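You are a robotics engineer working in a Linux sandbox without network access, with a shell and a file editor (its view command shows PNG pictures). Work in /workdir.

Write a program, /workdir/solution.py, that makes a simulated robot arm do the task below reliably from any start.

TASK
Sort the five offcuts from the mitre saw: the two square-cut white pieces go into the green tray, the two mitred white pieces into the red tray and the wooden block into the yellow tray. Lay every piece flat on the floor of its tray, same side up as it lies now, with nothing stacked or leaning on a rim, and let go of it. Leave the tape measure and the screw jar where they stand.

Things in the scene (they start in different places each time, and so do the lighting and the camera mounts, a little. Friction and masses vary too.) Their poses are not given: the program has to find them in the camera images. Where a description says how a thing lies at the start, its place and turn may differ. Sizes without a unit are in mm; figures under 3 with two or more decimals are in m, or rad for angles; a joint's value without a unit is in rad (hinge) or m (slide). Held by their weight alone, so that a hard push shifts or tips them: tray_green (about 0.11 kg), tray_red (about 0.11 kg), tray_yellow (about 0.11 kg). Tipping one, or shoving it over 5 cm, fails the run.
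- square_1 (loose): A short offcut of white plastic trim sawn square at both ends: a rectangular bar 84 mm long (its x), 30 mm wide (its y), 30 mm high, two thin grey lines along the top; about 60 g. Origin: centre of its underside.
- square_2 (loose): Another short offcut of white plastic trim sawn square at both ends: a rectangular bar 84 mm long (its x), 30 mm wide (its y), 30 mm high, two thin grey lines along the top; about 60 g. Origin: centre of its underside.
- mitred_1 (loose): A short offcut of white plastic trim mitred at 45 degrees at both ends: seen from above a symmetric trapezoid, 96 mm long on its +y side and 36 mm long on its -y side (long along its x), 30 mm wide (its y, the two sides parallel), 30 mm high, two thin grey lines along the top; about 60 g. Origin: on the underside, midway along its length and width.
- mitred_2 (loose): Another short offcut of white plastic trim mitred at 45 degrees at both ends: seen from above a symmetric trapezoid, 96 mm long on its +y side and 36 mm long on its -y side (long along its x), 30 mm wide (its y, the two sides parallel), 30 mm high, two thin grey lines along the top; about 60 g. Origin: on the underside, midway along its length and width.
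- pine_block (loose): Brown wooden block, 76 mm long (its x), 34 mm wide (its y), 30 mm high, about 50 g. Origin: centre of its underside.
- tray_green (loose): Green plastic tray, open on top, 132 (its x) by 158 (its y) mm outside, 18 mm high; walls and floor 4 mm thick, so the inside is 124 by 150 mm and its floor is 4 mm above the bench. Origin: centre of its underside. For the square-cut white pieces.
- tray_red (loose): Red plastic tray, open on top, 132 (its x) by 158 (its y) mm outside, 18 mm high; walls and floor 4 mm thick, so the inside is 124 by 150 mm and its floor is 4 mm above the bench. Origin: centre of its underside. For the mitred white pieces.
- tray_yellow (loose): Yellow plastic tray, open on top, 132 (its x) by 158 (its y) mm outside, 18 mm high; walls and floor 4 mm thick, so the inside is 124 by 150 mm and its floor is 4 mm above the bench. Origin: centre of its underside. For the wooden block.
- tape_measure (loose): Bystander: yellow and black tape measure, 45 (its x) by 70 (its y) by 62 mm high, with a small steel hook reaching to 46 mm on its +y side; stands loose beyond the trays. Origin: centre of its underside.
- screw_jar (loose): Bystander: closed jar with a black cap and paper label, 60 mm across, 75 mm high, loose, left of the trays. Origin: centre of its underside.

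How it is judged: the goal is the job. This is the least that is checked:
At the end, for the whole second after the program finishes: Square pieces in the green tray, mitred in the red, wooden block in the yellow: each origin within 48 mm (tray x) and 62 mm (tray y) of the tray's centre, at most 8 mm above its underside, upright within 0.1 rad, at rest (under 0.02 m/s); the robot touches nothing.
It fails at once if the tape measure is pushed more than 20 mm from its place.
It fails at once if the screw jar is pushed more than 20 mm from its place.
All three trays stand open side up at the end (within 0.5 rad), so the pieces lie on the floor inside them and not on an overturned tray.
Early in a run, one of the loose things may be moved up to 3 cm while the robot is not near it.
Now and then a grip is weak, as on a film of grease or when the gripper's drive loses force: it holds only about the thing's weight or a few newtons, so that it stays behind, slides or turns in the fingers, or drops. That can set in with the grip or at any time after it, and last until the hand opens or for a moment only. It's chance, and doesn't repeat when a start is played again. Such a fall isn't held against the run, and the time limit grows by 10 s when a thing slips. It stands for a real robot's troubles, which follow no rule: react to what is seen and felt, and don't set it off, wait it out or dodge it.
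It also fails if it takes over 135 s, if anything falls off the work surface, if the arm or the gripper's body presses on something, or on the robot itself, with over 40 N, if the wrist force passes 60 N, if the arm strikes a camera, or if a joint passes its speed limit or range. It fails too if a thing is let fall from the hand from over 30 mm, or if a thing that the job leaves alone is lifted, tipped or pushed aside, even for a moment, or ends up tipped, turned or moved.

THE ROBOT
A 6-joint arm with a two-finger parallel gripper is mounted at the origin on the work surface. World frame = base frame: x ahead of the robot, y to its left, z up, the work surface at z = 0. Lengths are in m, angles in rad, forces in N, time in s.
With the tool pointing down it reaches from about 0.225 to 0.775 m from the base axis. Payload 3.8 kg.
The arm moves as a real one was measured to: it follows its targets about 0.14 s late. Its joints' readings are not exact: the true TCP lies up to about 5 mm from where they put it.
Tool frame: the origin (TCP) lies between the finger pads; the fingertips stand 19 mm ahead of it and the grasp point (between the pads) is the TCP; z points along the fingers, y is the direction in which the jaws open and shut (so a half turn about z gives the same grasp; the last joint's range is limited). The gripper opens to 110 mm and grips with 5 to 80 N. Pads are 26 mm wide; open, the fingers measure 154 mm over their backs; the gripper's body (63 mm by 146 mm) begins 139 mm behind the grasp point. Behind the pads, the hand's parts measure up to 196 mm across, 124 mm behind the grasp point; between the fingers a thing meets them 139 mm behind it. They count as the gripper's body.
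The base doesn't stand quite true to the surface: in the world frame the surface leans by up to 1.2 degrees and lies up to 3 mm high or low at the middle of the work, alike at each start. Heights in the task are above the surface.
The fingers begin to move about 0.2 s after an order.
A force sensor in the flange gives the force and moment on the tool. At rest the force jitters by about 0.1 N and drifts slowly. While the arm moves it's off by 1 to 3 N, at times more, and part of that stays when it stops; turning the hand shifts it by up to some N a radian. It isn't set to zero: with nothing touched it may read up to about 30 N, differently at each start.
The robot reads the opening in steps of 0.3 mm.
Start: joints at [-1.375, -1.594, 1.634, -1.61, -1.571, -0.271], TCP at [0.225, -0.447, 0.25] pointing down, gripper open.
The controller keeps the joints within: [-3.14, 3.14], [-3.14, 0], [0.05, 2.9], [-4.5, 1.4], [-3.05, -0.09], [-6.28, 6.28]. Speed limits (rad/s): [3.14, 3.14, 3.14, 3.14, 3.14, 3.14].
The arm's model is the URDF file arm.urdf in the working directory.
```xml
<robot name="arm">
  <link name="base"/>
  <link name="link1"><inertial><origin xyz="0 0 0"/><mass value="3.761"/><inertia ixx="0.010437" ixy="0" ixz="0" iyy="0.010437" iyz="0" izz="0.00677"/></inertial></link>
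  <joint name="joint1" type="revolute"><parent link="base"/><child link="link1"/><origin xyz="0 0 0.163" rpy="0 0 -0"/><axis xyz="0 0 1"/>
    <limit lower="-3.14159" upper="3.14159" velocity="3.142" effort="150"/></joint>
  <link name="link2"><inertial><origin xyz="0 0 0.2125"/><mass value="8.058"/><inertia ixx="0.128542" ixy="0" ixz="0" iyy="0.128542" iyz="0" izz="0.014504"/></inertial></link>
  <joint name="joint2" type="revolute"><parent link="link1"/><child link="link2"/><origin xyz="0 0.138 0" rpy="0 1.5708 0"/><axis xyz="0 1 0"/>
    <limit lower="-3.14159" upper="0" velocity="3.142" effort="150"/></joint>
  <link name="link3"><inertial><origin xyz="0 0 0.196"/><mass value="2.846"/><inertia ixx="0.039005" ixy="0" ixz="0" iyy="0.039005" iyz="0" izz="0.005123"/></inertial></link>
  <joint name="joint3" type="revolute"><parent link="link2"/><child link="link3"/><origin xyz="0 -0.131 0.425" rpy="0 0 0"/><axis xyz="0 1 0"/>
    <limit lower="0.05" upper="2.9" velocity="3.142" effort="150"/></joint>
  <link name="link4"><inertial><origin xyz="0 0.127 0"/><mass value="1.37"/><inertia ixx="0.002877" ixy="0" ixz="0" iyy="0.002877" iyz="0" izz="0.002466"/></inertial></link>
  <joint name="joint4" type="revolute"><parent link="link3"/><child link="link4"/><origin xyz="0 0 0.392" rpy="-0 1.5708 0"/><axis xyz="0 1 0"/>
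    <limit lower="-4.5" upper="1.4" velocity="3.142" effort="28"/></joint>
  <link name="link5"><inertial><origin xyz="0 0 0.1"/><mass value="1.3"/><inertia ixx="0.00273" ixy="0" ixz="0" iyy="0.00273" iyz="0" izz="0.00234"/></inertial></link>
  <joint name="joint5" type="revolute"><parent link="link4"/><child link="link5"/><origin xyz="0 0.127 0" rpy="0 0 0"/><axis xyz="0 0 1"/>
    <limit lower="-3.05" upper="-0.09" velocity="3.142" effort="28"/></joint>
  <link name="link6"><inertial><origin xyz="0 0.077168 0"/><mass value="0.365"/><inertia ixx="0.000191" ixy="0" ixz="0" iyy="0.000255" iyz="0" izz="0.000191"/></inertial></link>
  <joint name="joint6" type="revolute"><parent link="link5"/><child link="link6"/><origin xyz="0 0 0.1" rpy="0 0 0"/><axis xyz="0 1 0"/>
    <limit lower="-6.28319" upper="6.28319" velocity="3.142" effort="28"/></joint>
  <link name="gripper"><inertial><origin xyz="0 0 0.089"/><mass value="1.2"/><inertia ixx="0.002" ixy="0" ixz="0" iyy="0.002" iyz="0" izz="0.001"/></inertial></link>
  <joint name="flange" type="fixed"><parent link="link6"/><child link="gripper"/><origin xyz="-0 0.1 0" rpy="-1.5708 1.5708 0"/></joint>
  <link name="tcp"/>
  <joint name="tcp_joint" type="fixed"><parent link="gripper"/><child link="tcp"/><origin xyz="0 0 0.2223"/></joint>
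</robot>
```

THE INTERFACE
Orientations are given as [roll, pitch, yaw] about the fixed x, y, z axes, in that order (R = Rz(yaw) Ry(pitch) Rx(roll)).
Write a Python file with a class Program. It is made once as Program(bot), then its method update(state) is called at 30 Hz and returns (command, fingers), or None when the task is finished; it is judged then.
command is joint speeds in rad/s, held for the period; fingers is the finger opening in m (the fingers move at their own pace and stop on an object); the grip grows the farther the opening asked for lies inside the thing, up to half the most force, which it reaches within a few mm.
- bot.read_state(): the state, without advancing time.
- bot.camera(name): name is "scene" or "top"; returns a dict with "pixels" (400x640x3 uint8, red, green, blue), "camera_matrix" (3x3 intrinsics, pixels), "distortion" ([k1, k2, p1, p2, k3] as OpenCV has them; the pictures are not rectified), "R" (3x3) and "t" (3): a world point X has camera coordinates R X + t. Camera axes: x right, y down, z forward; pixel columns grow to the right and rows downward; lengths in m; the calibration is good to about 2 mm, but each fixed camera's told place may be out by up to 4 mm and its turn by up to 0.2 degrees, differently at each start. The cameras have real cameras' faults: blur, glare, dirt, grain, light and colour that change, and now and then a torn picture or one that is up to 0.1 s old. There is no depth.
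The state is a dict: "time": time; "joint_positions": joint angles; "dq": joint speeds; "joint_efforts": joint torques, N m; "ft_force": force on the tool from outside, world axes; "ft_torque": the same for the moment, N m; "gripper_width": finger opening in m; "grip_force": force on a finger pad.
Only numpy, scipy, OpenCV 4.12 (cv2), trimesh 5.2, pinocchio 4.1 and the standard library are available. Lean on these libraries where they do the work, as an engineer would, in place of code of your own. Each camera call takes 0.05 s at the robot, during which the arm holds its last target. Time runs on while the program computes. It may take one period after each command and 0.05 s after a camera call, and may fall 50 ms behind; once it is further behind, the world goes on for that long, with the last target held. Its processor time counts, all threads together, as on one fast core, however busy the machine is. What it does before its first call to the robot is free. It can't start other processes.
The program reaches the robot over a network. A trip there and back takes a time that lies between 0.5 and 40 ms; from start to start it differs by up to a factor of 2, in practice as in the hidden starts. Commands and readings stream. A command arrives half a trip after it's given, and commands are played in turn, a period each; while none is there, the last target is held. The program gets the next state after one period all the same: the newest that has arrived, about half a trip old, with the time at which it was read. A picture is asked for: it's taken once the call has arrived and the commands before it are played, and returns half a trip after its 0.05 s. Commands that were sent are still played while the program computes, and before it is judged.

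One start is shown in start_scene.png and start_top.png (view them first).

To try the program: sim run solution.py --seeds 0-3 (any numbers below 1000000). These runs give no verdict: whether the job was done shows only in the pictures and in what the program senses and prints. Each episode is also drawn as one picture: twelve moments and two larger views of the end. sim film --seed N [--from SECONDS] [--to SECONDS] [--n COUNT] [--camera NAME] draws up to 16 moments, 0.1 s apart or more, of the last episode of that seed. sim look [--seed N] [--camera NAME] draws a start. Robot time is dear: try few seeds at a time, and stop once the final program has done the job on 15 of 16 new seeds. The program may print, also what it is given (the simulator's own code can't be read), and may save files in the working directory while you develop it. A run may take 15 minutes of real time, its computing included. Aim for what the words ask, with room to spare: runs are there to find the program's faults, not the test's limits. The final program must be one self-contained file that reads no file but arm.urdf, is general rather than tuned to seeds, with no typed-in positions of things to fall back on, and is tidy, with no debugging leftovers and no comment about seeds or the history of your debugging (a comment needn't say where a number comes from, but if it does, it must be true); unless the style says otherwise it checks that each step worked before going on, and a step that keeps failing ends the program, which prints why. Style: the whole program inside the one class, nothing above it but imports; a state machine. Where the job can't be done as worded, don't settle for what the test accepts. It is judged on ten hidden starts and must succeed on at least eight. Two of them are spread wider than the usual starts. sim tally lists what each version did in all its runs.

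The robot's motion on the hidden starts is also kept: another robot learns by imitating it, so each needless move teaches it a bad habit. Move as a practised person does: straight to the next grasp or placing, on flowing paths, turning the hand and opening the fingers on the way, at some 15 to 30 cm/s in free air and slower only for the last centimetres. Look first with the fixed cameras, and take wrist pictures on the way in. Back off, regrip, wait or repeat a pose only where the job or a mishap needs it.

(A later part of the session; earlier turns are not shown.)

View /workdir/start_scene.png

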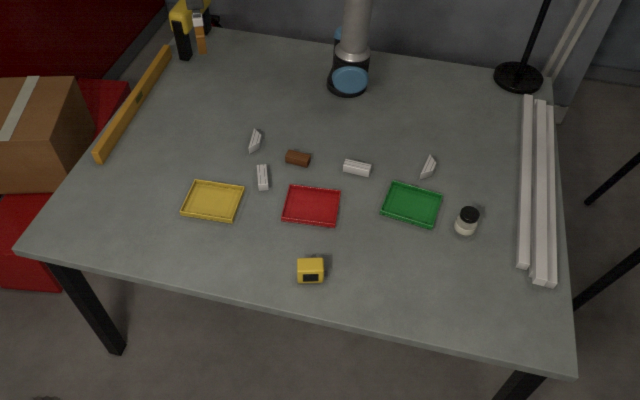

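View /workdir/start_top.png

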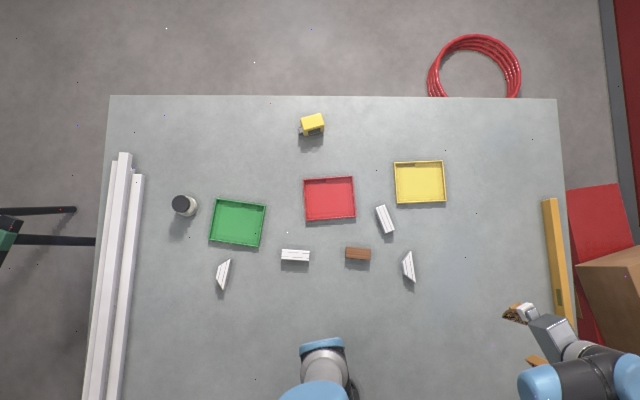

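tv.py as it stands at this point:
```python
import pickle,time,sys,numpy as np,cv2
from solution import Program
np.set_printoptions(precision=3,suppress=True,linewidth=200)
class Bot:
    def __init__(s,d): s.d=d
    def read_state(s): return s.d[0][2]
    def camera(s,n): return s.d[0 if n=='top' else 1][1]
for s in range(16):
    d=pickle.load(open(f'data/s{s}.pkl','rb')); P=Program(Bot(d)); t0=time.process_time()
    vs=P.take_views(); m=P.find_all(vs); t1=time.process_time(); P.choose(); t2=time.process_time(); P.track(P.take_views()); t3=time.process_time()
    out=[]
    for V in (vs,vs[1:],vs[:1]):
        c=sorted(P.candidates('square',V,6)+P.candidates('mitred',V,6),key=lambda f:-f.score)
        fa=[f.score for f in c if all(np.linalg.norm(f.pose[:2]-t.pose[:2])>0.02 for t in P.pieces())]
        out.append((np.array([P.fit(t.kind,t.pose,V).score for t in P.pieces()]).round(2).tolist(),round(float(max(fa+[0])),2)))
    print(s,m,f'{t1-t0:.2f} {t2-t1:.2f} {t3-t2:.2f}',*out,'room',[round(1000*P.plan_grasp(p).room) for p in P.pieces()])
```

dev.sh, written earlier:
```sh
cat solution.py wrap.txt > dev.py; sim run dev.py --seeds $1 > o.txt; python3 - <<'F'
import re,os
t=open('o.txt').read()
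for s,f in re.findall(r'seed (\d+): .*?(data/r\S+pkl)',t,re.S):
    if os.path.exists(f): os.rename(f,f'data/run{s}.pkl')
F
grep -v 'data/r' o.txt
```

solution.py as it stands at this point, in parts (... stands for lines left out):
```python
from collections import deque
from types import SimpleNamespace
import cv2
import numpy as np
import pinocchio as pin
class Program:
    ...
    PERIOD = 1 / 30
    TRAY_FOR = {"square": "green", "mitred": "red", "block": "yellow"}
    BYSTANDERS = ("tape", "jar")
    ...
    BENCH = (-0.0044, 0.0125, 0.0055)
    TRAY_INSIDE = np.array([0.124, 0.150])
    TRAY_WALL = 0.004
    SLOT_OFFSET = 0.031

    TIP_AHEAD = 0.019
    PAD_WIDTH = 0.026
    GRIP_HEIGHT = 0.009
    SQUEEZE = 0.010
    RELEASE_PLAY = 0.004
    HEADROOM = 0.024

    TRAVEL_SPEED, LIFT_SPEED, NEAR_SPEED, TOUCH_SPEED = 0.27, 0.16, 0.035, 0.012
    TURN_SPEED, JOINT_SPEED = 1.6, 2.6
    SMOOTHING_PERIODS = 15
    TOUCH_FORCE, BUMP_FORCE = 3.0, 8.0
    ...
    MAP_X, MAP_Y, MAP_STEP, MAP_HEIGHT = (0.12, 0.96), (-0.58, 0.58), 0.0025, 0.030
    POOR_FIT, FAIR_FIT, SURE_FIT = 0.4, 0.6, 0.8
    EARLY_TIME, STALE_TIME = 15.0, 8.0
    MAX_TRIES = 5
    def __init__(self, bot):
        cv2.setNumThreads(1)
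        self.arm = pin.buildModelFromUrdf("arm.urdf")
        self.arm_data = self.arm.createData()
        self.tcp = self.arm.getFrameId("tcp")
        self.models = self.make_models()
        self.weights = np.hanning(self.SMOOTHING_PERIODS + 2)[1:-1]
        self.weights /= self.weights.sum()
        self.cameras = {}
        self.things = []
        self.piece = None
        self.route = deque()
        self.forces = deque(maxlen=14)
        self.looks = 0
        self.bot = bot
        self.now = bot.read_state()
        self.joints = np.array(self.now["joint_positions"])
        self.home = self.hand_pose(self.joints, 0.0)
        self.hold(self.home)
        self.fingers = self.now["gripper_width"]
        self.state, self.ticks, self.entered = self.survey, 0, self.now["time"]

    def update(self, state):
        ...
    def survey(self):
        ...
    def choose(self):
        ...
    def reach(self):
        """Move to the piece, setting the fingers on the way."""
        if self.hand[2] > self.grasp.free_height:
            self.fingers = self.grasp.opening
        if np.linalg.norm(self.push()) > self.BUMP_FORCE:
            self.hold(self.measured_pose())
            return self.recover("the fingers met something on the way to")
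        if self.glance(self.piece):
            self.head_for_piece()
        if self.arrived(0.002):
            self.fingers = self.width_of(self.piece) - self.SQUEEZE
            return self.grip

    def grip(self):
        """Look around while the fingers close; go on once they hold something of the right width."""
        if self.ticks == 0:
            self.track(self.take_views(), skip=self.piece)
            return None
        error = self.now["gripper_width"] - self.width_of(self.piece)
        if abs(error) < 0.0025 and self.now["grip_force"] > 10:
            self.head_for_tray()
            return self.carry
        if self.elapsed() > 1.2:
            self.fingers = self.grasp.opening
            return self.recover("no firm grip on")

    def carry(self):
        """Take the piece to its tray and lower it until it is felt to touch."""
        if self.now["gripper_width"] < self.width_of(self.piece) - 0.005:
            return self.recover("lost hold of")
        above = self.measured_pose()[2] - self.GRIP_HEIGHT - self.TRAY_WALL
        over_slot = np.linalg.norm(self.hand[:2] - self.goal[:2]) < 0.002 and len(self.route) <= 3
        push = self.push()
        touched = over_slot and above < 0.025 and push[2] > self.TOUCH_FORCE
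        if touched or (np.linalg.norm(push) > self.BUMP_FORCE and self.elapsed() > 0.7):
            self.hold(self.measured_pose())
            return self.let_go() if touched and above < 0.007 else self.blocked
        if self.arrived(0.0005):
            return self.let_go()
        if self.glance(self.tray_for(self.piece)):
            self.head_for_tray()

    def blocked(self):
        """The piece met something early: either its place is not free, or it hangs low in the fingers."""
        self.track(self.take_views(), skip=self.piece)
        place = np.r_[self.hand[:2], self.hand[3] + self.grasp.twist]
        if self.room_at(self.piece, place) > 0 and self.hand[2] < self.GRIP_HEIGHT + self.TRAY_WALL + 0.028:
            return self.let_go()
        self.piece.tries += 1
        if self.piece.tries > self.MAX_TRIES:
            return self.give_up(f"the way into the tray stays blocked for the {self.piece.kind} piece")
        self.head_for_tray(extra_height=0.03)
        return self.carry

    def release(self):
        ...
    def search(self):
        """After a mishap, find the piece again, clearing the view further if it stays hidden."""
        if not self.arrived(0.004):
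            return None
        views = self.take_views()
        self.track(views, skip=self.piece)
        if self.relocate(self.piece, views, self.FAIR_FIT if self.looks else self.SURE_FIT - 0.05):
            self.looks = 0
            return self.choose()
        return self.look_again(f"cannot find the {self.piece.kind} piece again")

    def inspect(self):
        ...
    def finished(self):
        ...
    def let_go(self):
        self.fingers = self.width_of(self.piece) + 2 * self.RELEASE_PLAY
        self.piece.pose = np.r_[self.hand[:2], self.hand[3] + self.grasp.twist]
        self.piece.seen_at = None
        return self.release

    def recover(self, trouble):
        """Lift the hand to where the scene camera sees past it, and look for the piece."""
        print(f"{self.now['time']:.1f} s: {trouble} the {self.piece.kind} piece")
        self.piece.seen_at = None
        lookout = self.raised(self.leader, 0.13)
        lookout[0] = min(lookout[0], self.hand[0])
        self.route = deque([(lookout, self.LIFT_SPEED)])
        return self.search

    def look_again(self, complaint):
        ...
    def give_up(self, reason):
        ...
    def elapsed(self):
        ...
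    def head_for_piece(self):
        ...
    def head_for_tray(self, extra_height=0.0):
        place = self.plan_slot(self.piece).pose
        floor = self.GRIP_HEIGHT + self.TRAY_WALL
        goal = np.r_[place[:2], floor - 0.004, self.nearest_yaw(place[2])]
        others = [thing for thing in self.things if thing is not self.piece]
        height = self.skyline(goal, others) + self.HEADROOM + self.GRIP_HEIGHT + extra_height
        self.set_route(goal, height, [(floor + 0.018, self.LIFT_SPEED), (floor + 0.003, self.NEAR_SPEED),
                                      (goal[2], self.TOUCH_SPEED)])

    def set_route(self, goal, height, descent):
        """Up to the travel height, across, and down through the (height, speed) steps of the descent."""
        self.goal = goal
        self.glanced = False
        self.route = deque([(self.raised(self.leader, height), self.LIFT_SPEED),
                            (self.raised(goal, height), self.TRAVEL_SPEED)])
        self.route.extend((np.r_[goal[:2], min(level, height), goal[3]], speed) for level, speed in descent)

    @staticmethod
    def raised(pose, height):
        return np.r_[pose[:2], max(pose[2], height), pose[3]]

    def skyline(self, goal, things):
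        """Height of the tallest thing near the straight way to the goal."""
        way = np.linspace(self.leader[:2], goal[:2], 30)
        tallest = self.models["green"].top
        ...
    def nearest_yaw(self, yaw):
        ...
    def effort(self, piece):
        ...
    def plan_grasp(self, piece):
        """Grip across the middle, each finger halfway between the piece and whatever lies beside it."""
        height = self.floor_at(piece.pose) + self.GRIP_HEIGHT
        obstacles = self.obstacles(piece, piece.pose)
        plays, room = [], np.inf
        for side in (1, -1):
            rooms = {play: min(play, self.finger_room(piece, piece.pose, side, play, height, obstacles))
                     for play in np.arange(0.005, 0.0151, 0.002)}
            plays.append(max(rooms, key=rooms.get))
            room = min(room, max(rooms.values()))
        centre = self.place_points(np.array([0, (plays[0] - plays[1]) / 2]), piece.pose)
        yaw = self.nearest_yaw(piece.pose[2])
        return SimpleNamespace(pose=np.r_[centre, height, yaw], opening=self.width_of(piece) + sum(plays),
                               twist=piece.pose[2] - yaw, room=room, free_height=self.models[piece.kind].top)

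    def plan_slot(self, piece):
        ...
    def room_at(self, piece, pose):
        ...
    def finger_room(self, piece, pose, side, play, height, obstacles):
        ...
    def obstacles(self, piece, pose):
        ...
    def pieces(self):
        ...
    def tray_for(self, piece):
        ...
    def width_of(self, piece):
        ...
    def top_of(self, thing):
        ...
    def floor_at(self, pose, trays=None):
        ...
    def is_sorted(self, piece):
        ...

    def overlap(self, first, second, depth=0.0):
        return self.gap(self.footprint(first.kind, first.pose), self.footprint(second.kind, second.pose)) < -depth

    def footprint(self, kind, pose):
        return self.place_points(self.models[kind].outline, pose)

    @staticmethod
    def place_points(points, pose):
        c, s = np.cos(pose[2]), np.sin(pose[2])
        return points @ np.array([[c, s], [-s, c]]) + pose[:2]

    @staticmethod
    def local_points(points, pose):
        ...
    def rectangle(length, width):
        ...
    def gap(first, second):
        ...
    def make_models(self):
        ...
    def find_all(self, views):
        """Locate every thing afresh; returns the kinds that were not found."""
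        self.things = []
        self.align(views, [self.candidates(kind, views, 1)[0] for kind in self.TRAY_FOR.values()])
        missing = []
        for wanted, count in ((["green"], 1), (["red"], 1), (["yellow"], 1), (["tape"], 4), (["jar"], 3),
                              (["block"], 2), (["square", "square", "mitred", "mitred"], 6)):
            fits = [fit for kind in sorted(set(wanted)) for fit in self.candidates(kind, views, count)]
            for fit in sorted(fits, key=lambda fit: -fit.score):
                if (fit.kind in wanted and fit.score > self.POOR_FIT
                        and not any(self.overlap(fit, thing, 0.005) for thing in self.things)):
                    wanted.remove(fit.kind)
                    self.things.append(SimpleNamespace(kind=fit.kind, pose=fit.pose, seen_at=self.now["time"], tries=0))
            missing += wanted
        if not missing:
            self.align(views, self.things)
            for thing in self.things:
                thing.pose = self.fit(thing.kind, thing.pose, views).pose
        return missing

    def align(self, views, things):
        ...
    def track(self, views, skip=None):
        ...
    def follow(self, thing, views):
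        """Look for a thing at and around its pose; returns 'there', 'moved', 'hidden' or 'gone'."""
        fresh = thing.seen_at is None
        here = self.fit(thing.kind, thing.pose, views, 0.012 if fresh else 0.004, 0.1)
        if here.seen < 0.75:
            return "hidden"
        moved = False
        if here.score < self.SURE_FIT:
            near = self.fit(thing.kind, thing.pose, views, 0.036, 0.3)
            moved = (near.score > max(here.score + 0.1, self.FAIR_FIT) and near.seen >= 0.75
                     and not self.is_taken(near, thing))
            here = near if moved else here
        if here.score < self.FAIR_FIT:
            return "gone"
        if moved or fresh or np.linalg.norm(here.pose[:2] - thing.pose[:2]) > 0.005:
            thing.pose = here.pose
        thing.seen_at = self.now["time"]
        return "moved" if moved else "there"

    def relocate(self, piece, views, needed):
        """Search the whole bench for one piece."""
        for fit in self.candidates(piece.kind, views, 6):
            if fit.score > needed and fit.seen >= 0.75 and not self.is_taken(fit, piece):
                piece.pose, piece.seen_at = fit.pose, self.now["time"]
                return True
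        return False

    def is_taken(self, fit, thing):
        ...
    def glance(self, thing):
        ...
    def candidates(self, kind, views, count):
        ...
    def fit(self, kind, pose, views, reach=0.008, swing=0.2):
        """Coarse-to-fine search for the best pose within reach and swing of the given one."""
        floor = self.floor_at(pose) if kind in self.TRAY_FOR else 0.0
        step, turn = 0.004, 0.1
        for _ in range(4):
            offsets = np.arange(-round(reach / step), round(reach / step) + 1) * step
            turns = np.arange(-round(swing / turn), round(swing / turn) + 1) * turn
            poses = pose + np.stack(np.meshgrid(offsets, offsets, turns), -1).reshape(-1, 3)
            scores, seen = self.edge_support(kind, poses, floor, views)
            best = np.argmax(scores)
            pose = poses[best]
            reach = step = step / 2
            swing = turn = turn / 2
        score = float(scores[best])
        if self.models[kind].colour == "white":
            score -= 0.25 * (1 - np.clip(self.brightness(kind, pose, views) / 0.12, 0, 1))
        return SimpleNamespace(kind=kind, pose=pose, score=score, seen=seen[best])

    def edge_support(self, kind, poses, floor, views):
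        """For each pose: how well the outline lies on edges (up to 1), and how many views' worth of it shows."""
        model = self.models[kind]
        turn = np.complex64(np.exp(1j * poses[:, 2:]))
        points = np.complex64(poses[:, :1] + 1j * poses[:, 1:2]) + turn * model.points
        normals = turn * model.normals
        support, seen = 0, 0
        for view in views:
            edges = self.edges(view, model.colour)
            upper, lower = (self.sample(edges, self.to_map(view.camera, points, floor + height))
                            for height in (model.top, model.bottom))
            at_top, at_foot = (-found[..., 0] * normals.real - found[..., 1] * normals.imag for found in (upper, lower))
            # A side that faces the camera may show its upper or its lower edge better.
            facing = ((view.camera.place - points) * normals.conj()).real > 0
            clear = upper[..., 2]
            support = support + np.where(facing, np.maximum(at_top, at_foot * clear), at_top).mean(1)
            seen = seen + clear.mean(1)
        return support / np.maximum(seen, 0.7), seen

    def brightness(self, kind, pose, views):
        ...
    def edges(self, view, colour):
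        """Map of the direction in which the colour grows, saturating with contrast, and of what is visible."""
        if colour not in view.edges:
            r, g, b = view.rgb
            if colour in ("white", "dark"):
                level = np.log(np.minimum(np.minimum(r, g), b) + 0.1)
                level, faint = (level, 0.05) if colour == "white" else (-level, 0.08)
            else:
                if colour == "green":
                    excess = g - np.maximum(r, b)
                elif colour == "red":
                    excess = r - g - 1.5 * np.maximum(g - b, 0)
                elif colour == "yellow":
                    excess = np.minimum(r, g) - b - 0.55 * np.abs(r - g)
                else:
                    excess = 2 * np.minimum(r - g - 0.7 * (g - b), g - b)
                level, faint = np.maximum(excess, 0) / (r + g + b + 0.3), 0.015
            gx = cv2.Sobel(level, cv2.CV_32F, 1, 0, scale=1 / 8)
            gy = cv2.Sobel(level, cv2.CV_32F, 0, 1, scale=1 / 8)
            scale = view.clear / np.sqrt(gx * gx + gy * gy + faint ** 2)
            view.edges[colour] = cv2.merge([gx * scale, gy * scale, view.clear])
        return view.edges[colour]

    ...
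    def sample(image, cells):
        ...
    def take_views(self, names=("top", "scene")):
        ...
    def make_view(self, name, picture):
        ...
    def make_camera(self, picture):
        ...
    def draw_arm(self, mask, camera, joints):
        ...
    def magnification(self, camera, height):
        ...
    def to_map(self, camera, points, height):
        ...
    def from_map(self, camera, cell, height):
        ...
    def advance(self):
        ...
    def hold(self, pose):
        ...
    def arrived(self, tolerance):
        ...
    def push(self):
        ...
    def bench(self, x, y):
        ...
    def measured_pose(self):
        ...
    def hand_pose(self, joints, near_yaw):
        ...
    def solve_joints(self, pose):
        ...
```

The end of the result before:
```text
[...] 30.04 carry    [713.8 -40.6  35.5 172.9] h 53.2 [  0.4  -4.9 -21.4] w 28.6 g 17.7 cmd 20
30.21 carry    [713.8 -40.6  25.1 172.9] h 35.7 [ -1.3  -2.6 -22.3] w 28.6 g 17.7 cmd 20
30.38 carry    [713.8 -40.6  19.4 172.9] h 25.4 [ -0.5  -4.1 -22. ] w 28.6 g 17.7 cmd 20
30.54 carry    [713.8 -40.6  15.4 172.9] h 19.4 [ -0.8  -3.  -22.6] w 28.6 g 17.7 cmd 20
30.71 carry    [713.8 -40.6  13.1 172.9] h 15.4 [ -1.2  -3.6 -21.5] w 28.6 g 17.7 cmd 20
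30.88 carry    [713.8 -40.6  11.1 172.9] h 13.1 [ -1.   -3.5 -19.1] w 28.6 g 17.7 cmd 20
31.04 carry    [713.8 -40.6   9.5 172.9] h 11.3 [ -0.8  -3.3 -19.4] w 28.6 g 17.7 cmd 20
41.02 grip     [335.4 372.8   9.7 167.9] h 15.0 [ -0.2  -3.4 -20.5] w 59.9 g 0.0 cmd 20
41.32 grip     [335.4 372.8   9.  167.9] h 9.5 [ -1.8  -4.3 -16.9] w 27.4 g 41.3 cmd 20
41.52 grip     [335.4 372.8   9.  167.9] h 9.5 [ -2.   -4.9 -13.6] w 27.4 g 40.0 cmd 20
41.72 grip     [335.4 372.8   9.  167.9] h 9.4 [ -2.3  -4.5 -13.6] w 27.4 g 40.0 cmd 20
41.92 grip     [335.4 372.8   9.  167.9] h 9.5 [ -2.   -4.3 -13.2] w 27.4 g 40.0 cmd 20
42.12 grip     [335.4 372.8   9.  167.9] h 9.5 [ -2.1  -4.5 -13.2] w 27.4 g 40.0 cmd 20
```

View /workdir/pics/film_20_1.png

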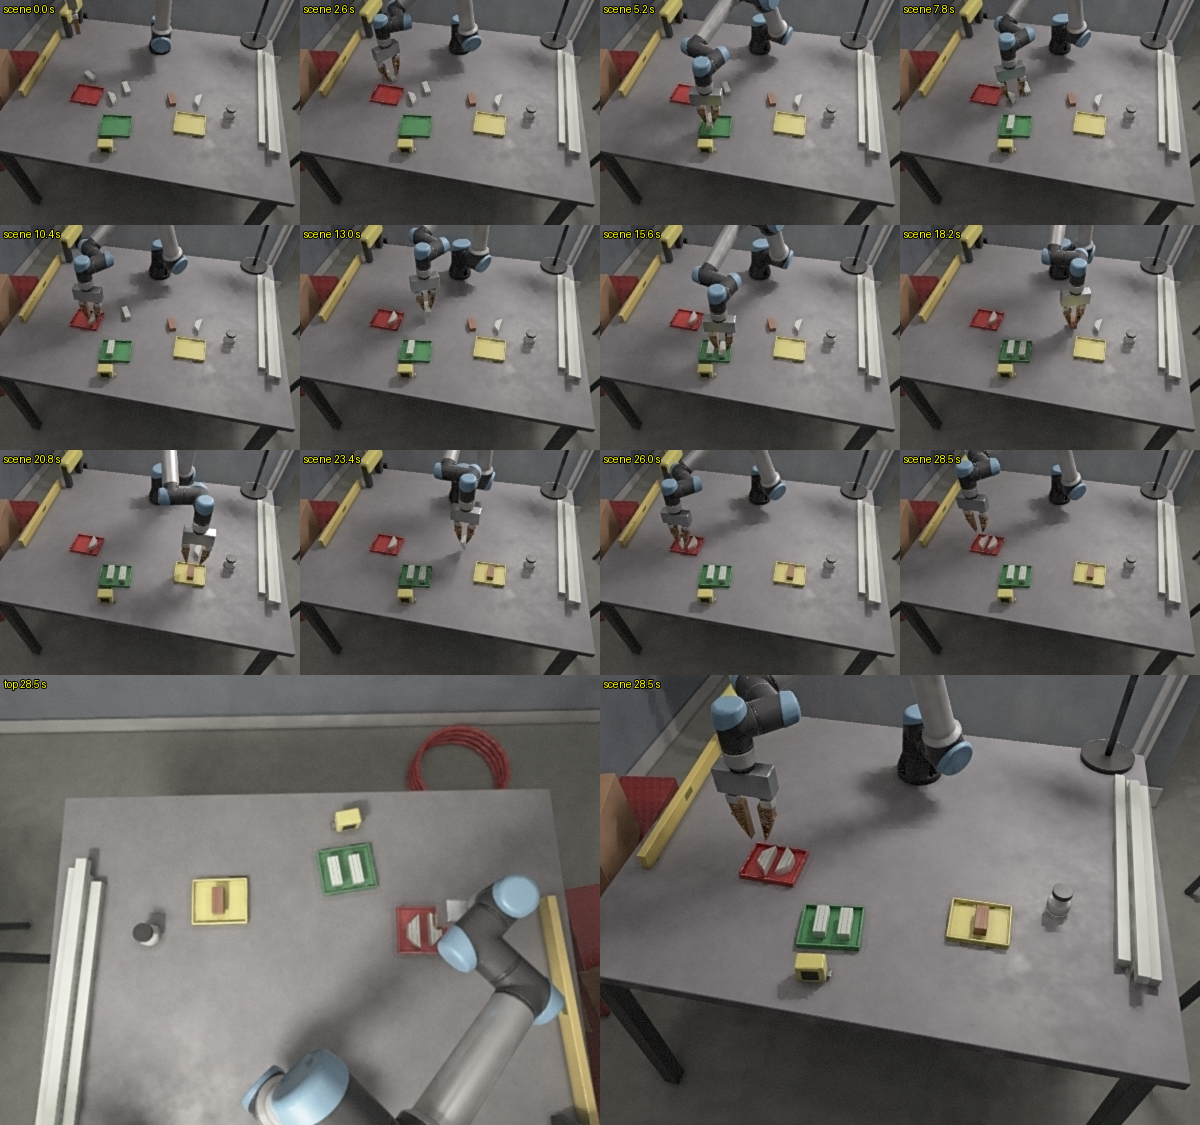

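```bash
cd /workdir; python3 - <<'E'
s=open('solution.py').read()
def rep(a,b,n=1):
    global s
    assert s.count(a)==n,(a,s.count(a)); s=s.replace(a,b)
rep("    SQUEEZE = 0.010\n","    SQUEEZE, PAD_GIVE = 0.012, 0.005\n")
rep("""        if abs(error) < 0.0025 and self.now["grip_force"] > 10:""","""        if -self.PAD_GIVE < error < 0.002 and self.now["grip_force"] > 10:""")
rep("""self.width_of(self.piece) - 0.005:""","""self.width_of(self.piece) - self.PAD_GIVE - 0.001:""")
rep("""        place = np.r_[self.hand[:2], self.hand[3] + self.grasp.twist]
        if self.room_at(self.piece, place) > 0 and self.hand[2] < self.GRIP_HEIGHT + self.TRAY_WALL + 0.028:""",
"""        above = self.hand[2] - self.GRIP_HEIGHT - self.TRAY_WALL
        if above < 0.028 and self.room_at(self.piece, self.held_pose()) > 0:""")
rep("""        self.piece.pose = np.r_[self.hand[:2], self.hand[3] + self.grasp.twist]
        self.piece.seen_at = None
        return self.release
""","""        self.piece.placing = SimpleNamespace(picked=self.piece.pose, placed=self.held_pose(), bias=self.bias,
                                             bias_at_pick=self.grasp.bias)
        self.piece.pose, self.piece.seen_at = self.held_pose(), None
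        return self.release
""")
rep("""        self.piece.seen_at = None
        lookout""","""        self.piece.seen_at = self.piece.placing = None
        lookout""")
rep("goal = np.r_[place[:2], floor","goal = np.r_[place[:2] - self.bias, floor")
rep("""        return SimpleNamespace(pose=np.r_[centre, height, yaw], opening=self.width_of(piece) + sum(plays),
                               twist=piece.pose[2] - yaw, room=room, free_height=self.models[piece.kind].top)
""","""        return SimpleNamespace(pose=np.r_[centre - self.bias, height, yaw], opening=self.width_of(piece) + sum(plays),
                               twist=piece.pose[2] - yaw, room=room, bias=self.bias)

    def held_pose(self):
        return np.r_[self.hand[:2] + self.bias, self.hand[3] + self.grasp.twist]
""")
rep("self.hand[2] > self.grasp.free_height","self.hand[2] > self.MAP_HEIGHT")
rep("        self.looks = 0\n        self.bot","        self.looks = 0\n        self.bias = np.zeros(2)\n        self.bias_equations = [np.c_[0.5 * np.eye(2), np.zeros(2)]]\n        self.bot")
rep("""SimpleNamespace(kind=fit.kind, pose=fit.pose, seen_at=self.now["time"], tries=0))""","""SimpleNamespace(kind=fit.kind, pose=fit.pose, seen_at=self.now["time"],
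                                                       tries=0, placing=None))""")
rep("""        if moved or fresh or np.linalg""","""        if thing.placing and not moved:
            self.learn_bias(thing.placing, here.pose)
        if moved or fresh or np.linalg""")
rep("""        thing.seen_at = self.now["time"]
        return "moved" if moved else "there"
""","""        thing.seen_at, thing.placing = self.now["time"], None
        return "moved" if moved else "there"

    def learn_bias(self, placing, seen):
        \"\"\"Refine the offset between where the cameras see a place and where the arm takes it to be.

        The offset displaces a piece twice: in the hand along its length when it is picked, and as a whole
        when it is placed.
        \"\"\"
        miss = seen[:2] - placing.placed[:2]
        if np.linalg.norm(miss) < 0.012:
            picked, placed = (np.array([np.cos(pose[2]), np.sin(pose[2])]) for pose in (placing.picked, placing.placed))
            carried = np.outer(placed, picked)
            self.bias_equations.append(np.c_[np.eye(2) - carried, miss + placing.bias - carried @ placing.bias_at_pick])
            equations = np.vstack(self.bias_equations)
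            self.bias = np.linalg.lstsq(equations[:, :2], equations[:, 2], rcond=None)[0]
""")
rep("""                piece.pose, piece.seen_at = fit.pose, self.now["time"]""","""                piece.pose, piece.seen_at, piece.placing = fit.pose, self.now["time"], None""")
rep("""        score = float(scores[best])
""","""        score = float(scores[best])
        for view in views:  # Glare or a smudge may spoil one of the views.
            score = max(score, float(self.edge_support(kind, pose[None], floor, [view])[0][0]) - 0.15)
""")
rep("""        support, seen = 0, 0
        for view in views:
            edges = self.edges(view, model.colour)
""","""        colour = "brown in tray" if model.colour == "brown" and floor else model.colour
        support, seen = 0, 0
        for view in views:
            edges = self.edges(view, colour)
""")
a=s.index('                if colour == "green":'); b=s.index("            gx = cv2.Sobel")
s=s[:a]+"""                level, faint = self.tint(colour, r, g, b) / (r + g + b + 0.3), 0.015
"""+s[b:]
rep("""    @staticmethod
    def sample(""","""    def tint(self, colour, r, g, b):
        \"\"\"How much of a colour each pixel has; zero for grey and for the other colours.\"\"\"
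        if colour == "brown in tray":
            return self.tint("brown", r, g, b) - self.tint("yellow", r, g, b) - 0.3 * self.tint("red", r, g, b)
        if colour == "brown":
            excess = 2 * np.minimum(r - g - 0.7 * (g - b), g - b)
        elif colour == "green":
            excess = g - np.maximum(r, b)
        elif colour == "red":
            excess = r - g - 1.5 * np.maximum(g - b, 0)
        else:
            excess = np.minimum(r, g) - b - 0.55 * np.abs(r - g)
        return np.maximum(excess, 0)

    @staticmethod
    def sample(""")
open('solution.py','w').write(s)
w=open('wrap.txt').read().replace('''seen {f.seen:.2f}")''','''seen {f.seen:.2f} bias {s.bias*1000}")''')
open('wrap.txt','w').write(w)
E
python3 tv.py | cut -c1-75; bash dev.sh 8-11
```

```text
0 [] 0.79 0.01 0.07 ([0.74, 0.92, 0.89, 0.89, 0.86], 0.39) ([0.85, 0.9, 0.8
1 [] 0.75 0.02 0.05 ([0.82, 0.94, 0.89, 0.9, 0.89], 0.45) ([0.81, 0.94, 0.9
2 [] 0.69 0.01 0.05 ([0.86, 0.92, 0.93, 0.9, 0.9], 0.21) ([0.88, 0.92, 0.9,
3 [] 0.71 0.01 0.05 ([0.86, 0.88, 0.87, 0.85, 0.86], 0.42) ([0.89, 0.87, 0.
4 [] 0.70 0.01 0.05 ([0.84, 0.92, 0.91, 0.88, 0.87], 0.42) ([0.81, 0.9, 0.9
5 [] 0.75 0.01 0.06 ([0.75, 0.93, 0.91, 0.91, 0.9], 0.25) ([0.72, 0.93, 0.9
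6 [] 0.72 0.01 0.06 ([0.76, 0.92, 0.91, 0.9, 0.89], 0.39) ([0.69, 0.91, 0.8
7 [] 0.72 0.01 0.05 ([0.88, 0.87, 0.85, 0.83, 0.84], 0.5) ([0.93, 0.89, 0.8
8 [] 0.70 0.01 0.04 ([0.83, 0.91, 0.89, 0.85, 0.82], 0.5) ([0.82, 0.88, 0.8
9 [] 0.68 0.01 0.04 ([0.82, 0.91, 0.9, 0.89, 0.84], 0.45) ([0.84, 0.9, 0.89
10 [] 0.70 0.01 0.04 ([0.8, 0.93, 0.93, 0.92, 0.9], 0.47) ([0.76, 0.9, 0.91
11 [] 0.73 0.01 0.06 ([0.7, 0.84, 0.83, 0.82, 0.7], 0.35) ([0.87, 0.87, 0.8
12 [] 0.71 0.02 0.04 ([0.81, 0.92, 0.91, 0.88, 0.87], 0.35) ([0.77, 0.91, 0
13 [] 0.71 0.01 0.06 ([0.84, 0.91, 0.91, 0.88, 0.88], 0.26) ([0.85, 0.9, 0.
14 [] 0.69 0.01 0.06 ([0.73, 0.91, 0.9, 0.88, 0.88], 0.4) ([0.74, 0.88, 0.8
15 [] 0.73 0.01 0.06 ([0.75, 0.92, 0.9, 0.89, 0.87], 0.42) ([0.81, 0.9, 0.8
seed 8: ran (33.33 s, 0.64 s of it while the program computed)
  peaks (forces smoothed over 0.04 s; joint_speed as a share of its limit): {'wrist_N': 8.5, 'joint_speed': 0.52}
  printed:
    0.0 reach square [ 430.9 -267.2   35. ] room 15 open 60
       2.7 grip green moved fresh=False d=[16.5  5.   0. ] sc 0.92 seen 2.00 bias [0. 0.]
    6.8 release at [638.5 305.7] above 0.9 push [-2.9 -1.7  9.2] grip 40-40 w 27.7-27.7
    7.1 reach block [534.4 155.3  35.7] room 15 open 64
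       8.8 grip square there fresh=True d=[ 3.5 -3.5  0.7] sc 0.95 seen 1.99 bias [ 1.  -3.5]
    9.6 s: lost hold of the block piece
    9.6 search
       relocate block True [534.4 155.3  35.7] [536.8 151.4  35.7]
    10.4 reach block [536.8 151.4  35.7] room 15 open 64
    14.8 release at [565.2 -37.3] above 0.2 push [-1.2  0.1  3.9] grip 40-40 w 31.3-31.3
    15.1 reach square [421.4  42.8 134.3] room 15 open 60
       16.8 grip block there fresh=True d=[1. 3. 0.] sc 0.91 seen 2.00 bias [ 2.8 -2.5]
    20.0 release at [630.2 370. ] above 1.7 push [-1.9 -1.   7.3] grip 40-40 w 27.1-27.1
    20.3 reach mitred [372.4 253.3  32.9] room 15 open 60
       22.4 grip square there fresh=True d=[ 0.5 -1.  -1.4] sc 0.97 seen 2.00 bias [ 3.7 -2.5]
    26.4 release at [ 664.5 -219.2] above -0.0 push [0.  0.3 4.7] grip 40-40 w 27.4-27.4
    26.6 reach mitred [ 515.4 -205.2  307.2] room 15 open 60
       28.2 grip mitred there fresh=True d=[-5.   2.5 -0.7] sc 0.82 seen 1.60 bias [ 2.6 -1.7]
    30.8 release at [ 663.3 -282. ] above 0.5 push [-1.1  1.   6.9] grip 40-40 w 27.4-27.4
    31.0 inspect
       31.9 inspect mitred there fresh=True d=[  6.  -11.5  -5. ] sc 0.82 seen 0.80 bias [ 2.6 -1.7]
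    All five pieces were seen lying in their trays.
    31.9 finished
seed 9: ran (31.62 s, 0.57 s of it while the program computed)
  peaks (forces smoothed over 0.04 s; joint_speed as a share of its limit): {'wrist_N': 10.62, 'joint_speed': 0.57}
  printed:
    0.0 reach block [ 436.4 -297.9   95. ] room 15 open 64
       2.6 grip square moved fresh=False d=[-13.  20.   0.] sc 0.88 seen 2.00 bias [0. 0.]
    6.6 release at [658.1 221.3] above 0.6 push [-1.4  0.4  5.4] grip 40-40 w 31.9-31.9
    6.8 reach square [487.9 183.6  42.1] room 15 open 60
       8.5 grip block there fresh=True d=[ 3.5 -0.5  0.7] sc 0.88 seen 2.00 bias [2.7 0.3]
    12.1 release at [ 645.5 -241.3] above 0.3 push [-3.   1.7  9.8] grip 40-40 w 27.7-27.7
    12.4 reach mitred [ 499.4 -137.4   77.2] room 15 open 60
       14.2 grip square there fresh=True d=[-3.5  2.5  0.7] sc 0.94 seen 1.64 bias [1.5 1.5]
    16.8 release at [ 640.9 -109.8] above 0.5 push [-3.1 -0.1 10. ] grip 40-40 w 27.7-27.7
    17.0 reach square [478.4  37.6  48.6] room 15 open 60
       18.9 grip mitred there fresh=True d=[0.5 0.  1.4] sc 0.96 seen 2.00 bias [2.2 1.3]
    22.1 release at [ 651.5 -304.1] above 1.0 push [-2.1  1.3  9.6] grip 40-40 w 27.7-27.7
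    22.4 reach mitred [488.4 292.6 159.3] room 15 open 60
       25.7 grip square there fresh=True d=[-0.5  1.5  0.7] sc 0.96 seen 2.00 bias [2.1 1.5]
    29.1 release at [632.6 -48.3] above -0.4 push [-2.5  1.1  8.5] grip 40-40 w 27.7-27.7
    29.3 inspect
       30.2 inspect mitred there fresh=True d=[0.  0.5 0.7] sc 0.95 seen 1.00 bias [2.1 1.6]
    All five pieces were seen lying in their trays.
    30.2 finished
seed 10: ran (30.62 s, 0.58 s of it while the program computed)
  peaks (forces smoothed over 0.04 s; joint_speed as a share of its limit): {'wrist_N': 9.72, 'joint_speed': 0.56}
  printed:
    0.0 reach mitred [ 411.  -300.1  212.9] room 15 open 60
    5.9 release at [689.7 -21.9] above 0.1 push [-2.8  0.5  9.8] grip 40-40 w 27.7-27.7
       6.0 release yellow there fresh=False d=[-7.5  7.5 -0.7] sc 0.93 seen 2.00 bias [0. 0.]
    6.2 reach square [538.5  79.4 151.4] room 15 open 60
       8.0 grip yellow there fresh=False d=[-6.5  2.5  0.7] sc 0.93 seen 1.75 bias [0. 0.]
       8.0 grip mitred there fresh=True d=[-0.5 -1.   0.7] sc 0.96 seen 2.00 bias [-0.3 -0.5]
    11.1 release at [ 662.3 -219.6] above 0.5 push [-1.9  1.3  8.1] grip 40-40 w 27.7-27.7
    11.4 reach mitred [ 453.  -176.1   47.9] room 15 open 60
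       13.2 grip square there fresh=True d=[-1.   1.   0.7] sc 0.97 seen 2.00 bias [-0.4 -0.3]
    16.3 release at [683.9  40.1] above 0.5 push [-2.1  0.3  7. ] grip 40-40 w 27.7-27.7
    16.6 reach block [392.  209.9  60. ] room 15 open 64
       18.9 grip mitred there fresh=True d=[ 0.5 -1.   0.7] sc 0.96 seen 2.00 bias [-0.  -0.6]
    21.6 release at [676.2 217. ] above 0.6 push [-2.4 -0.6  9.2] grip 40-40 w 31.9-31.9
    21.9 reach square [449.5 324.4   2.9] room 15 open 60
       23.8 grip block there fresh=True d=[ 0.5 -2.   0. ] sc 0.92 seen 2.00 bias [-0.2 -1.1]
    28.1 release at [ 655.2 -280.6] above -0.1 push [-0.6  0.8  4.6] grip 40-40 w 27.7-27.7
    28.3 inspect
       29.2 inspect square there fresh=True d=[-2.   1.5  2.1] sc 0.97 seen 0.93 bias [ 0.2 -0.8]
    All five pieces were seen lying in their trays.
    29.2 finished
seed 11: ran (33.03 s, 0.57 s of it while the program computed)
  peaks (forces smoothed over 0.04 s; joint_speed as a share of its limit): {'wrist_N': 9.42, 'joint_speed': 0.58}
  printed:
    0.0 reach square [ 354.5 -306.1  162.9] room 15 open 60
       2.4 grip square moved fresh=False d=[  5.  -21.    0.7] sc 0.83 seen 2.00 bias [0. 0.]
    6.1 release at [652.2 163.9] above 5.5 push [-1.4  0.4  3.7] grip 7-40 w 27.1-29.5
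    6.4 reach block [455.5  69.9  -8.6] room 15 open 64
       8.2 grip square there fresh=True d=[ 5. -3.  0.] sc 0.96 seen 2.00 bias [ 0.1 -1.1]
    11.2 release at [675.3 -91.2] above 0.4 push [-1.9  1.2  7.4] grip 40-40 w 31.3-31.3
    11.4 reach square [ 506.5 -146.6    7.8] room 13 open 58
       13.1 grip block there fresh=True d=[-2.5  0.5  0.7] sc 0.88 seen 2.00 bias [ 0.  -1.1]
    16.5 release at [660.6 226.4] above 1.1 push [-2.5 -1.2  7. ] grip 40-40 w 27.1-27.1
    16.8 reach mitred [496.5 -30.6  80. ] room 15 open 60
       18.9 grip square there fresh=True d=[ 0.5 -1.5  0. ] sc 0.96 seen 2.00 bias [-0.2 -1.5]
    21.5 release at [ 527.7 -247.5] above 0.9 push [-2.5  0.6  6.7] grip 40-40 w 27.1-27.1
    21.8 reach mitred [463.5 360.9 305.8] room -1 open 50
       25.6 grip mitred there fresh=True d=[ 0.  -1.5  0.7] sc 0.91 seen 2.00 bias [-0.8 -1.8]
    30.5 release at [ 521.3 -308.8] above -0.1 push [-0.6  0.9  4.5] grip 40-40 w 27.4-27.4
    30.7 inspect
       31.6 inspect mitred there fresh=True d=[0.  1.5 3.6] sc 0.94 seen 1.00 bias [-0.8 -1.6]
    All five pieces were seen lying in their trays.
    31.6 finished
seed 8 drawn, picture: /workdir/pics/film_24_8.png
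seed 9 drawn, picture: /workdir/pics/film_24_9.png
seed 10 drawn, picture: /workdir/pics/film_24_10.png
seed 11 drawn, picture: /workdir/pics/film_24_11.png
4 run
```

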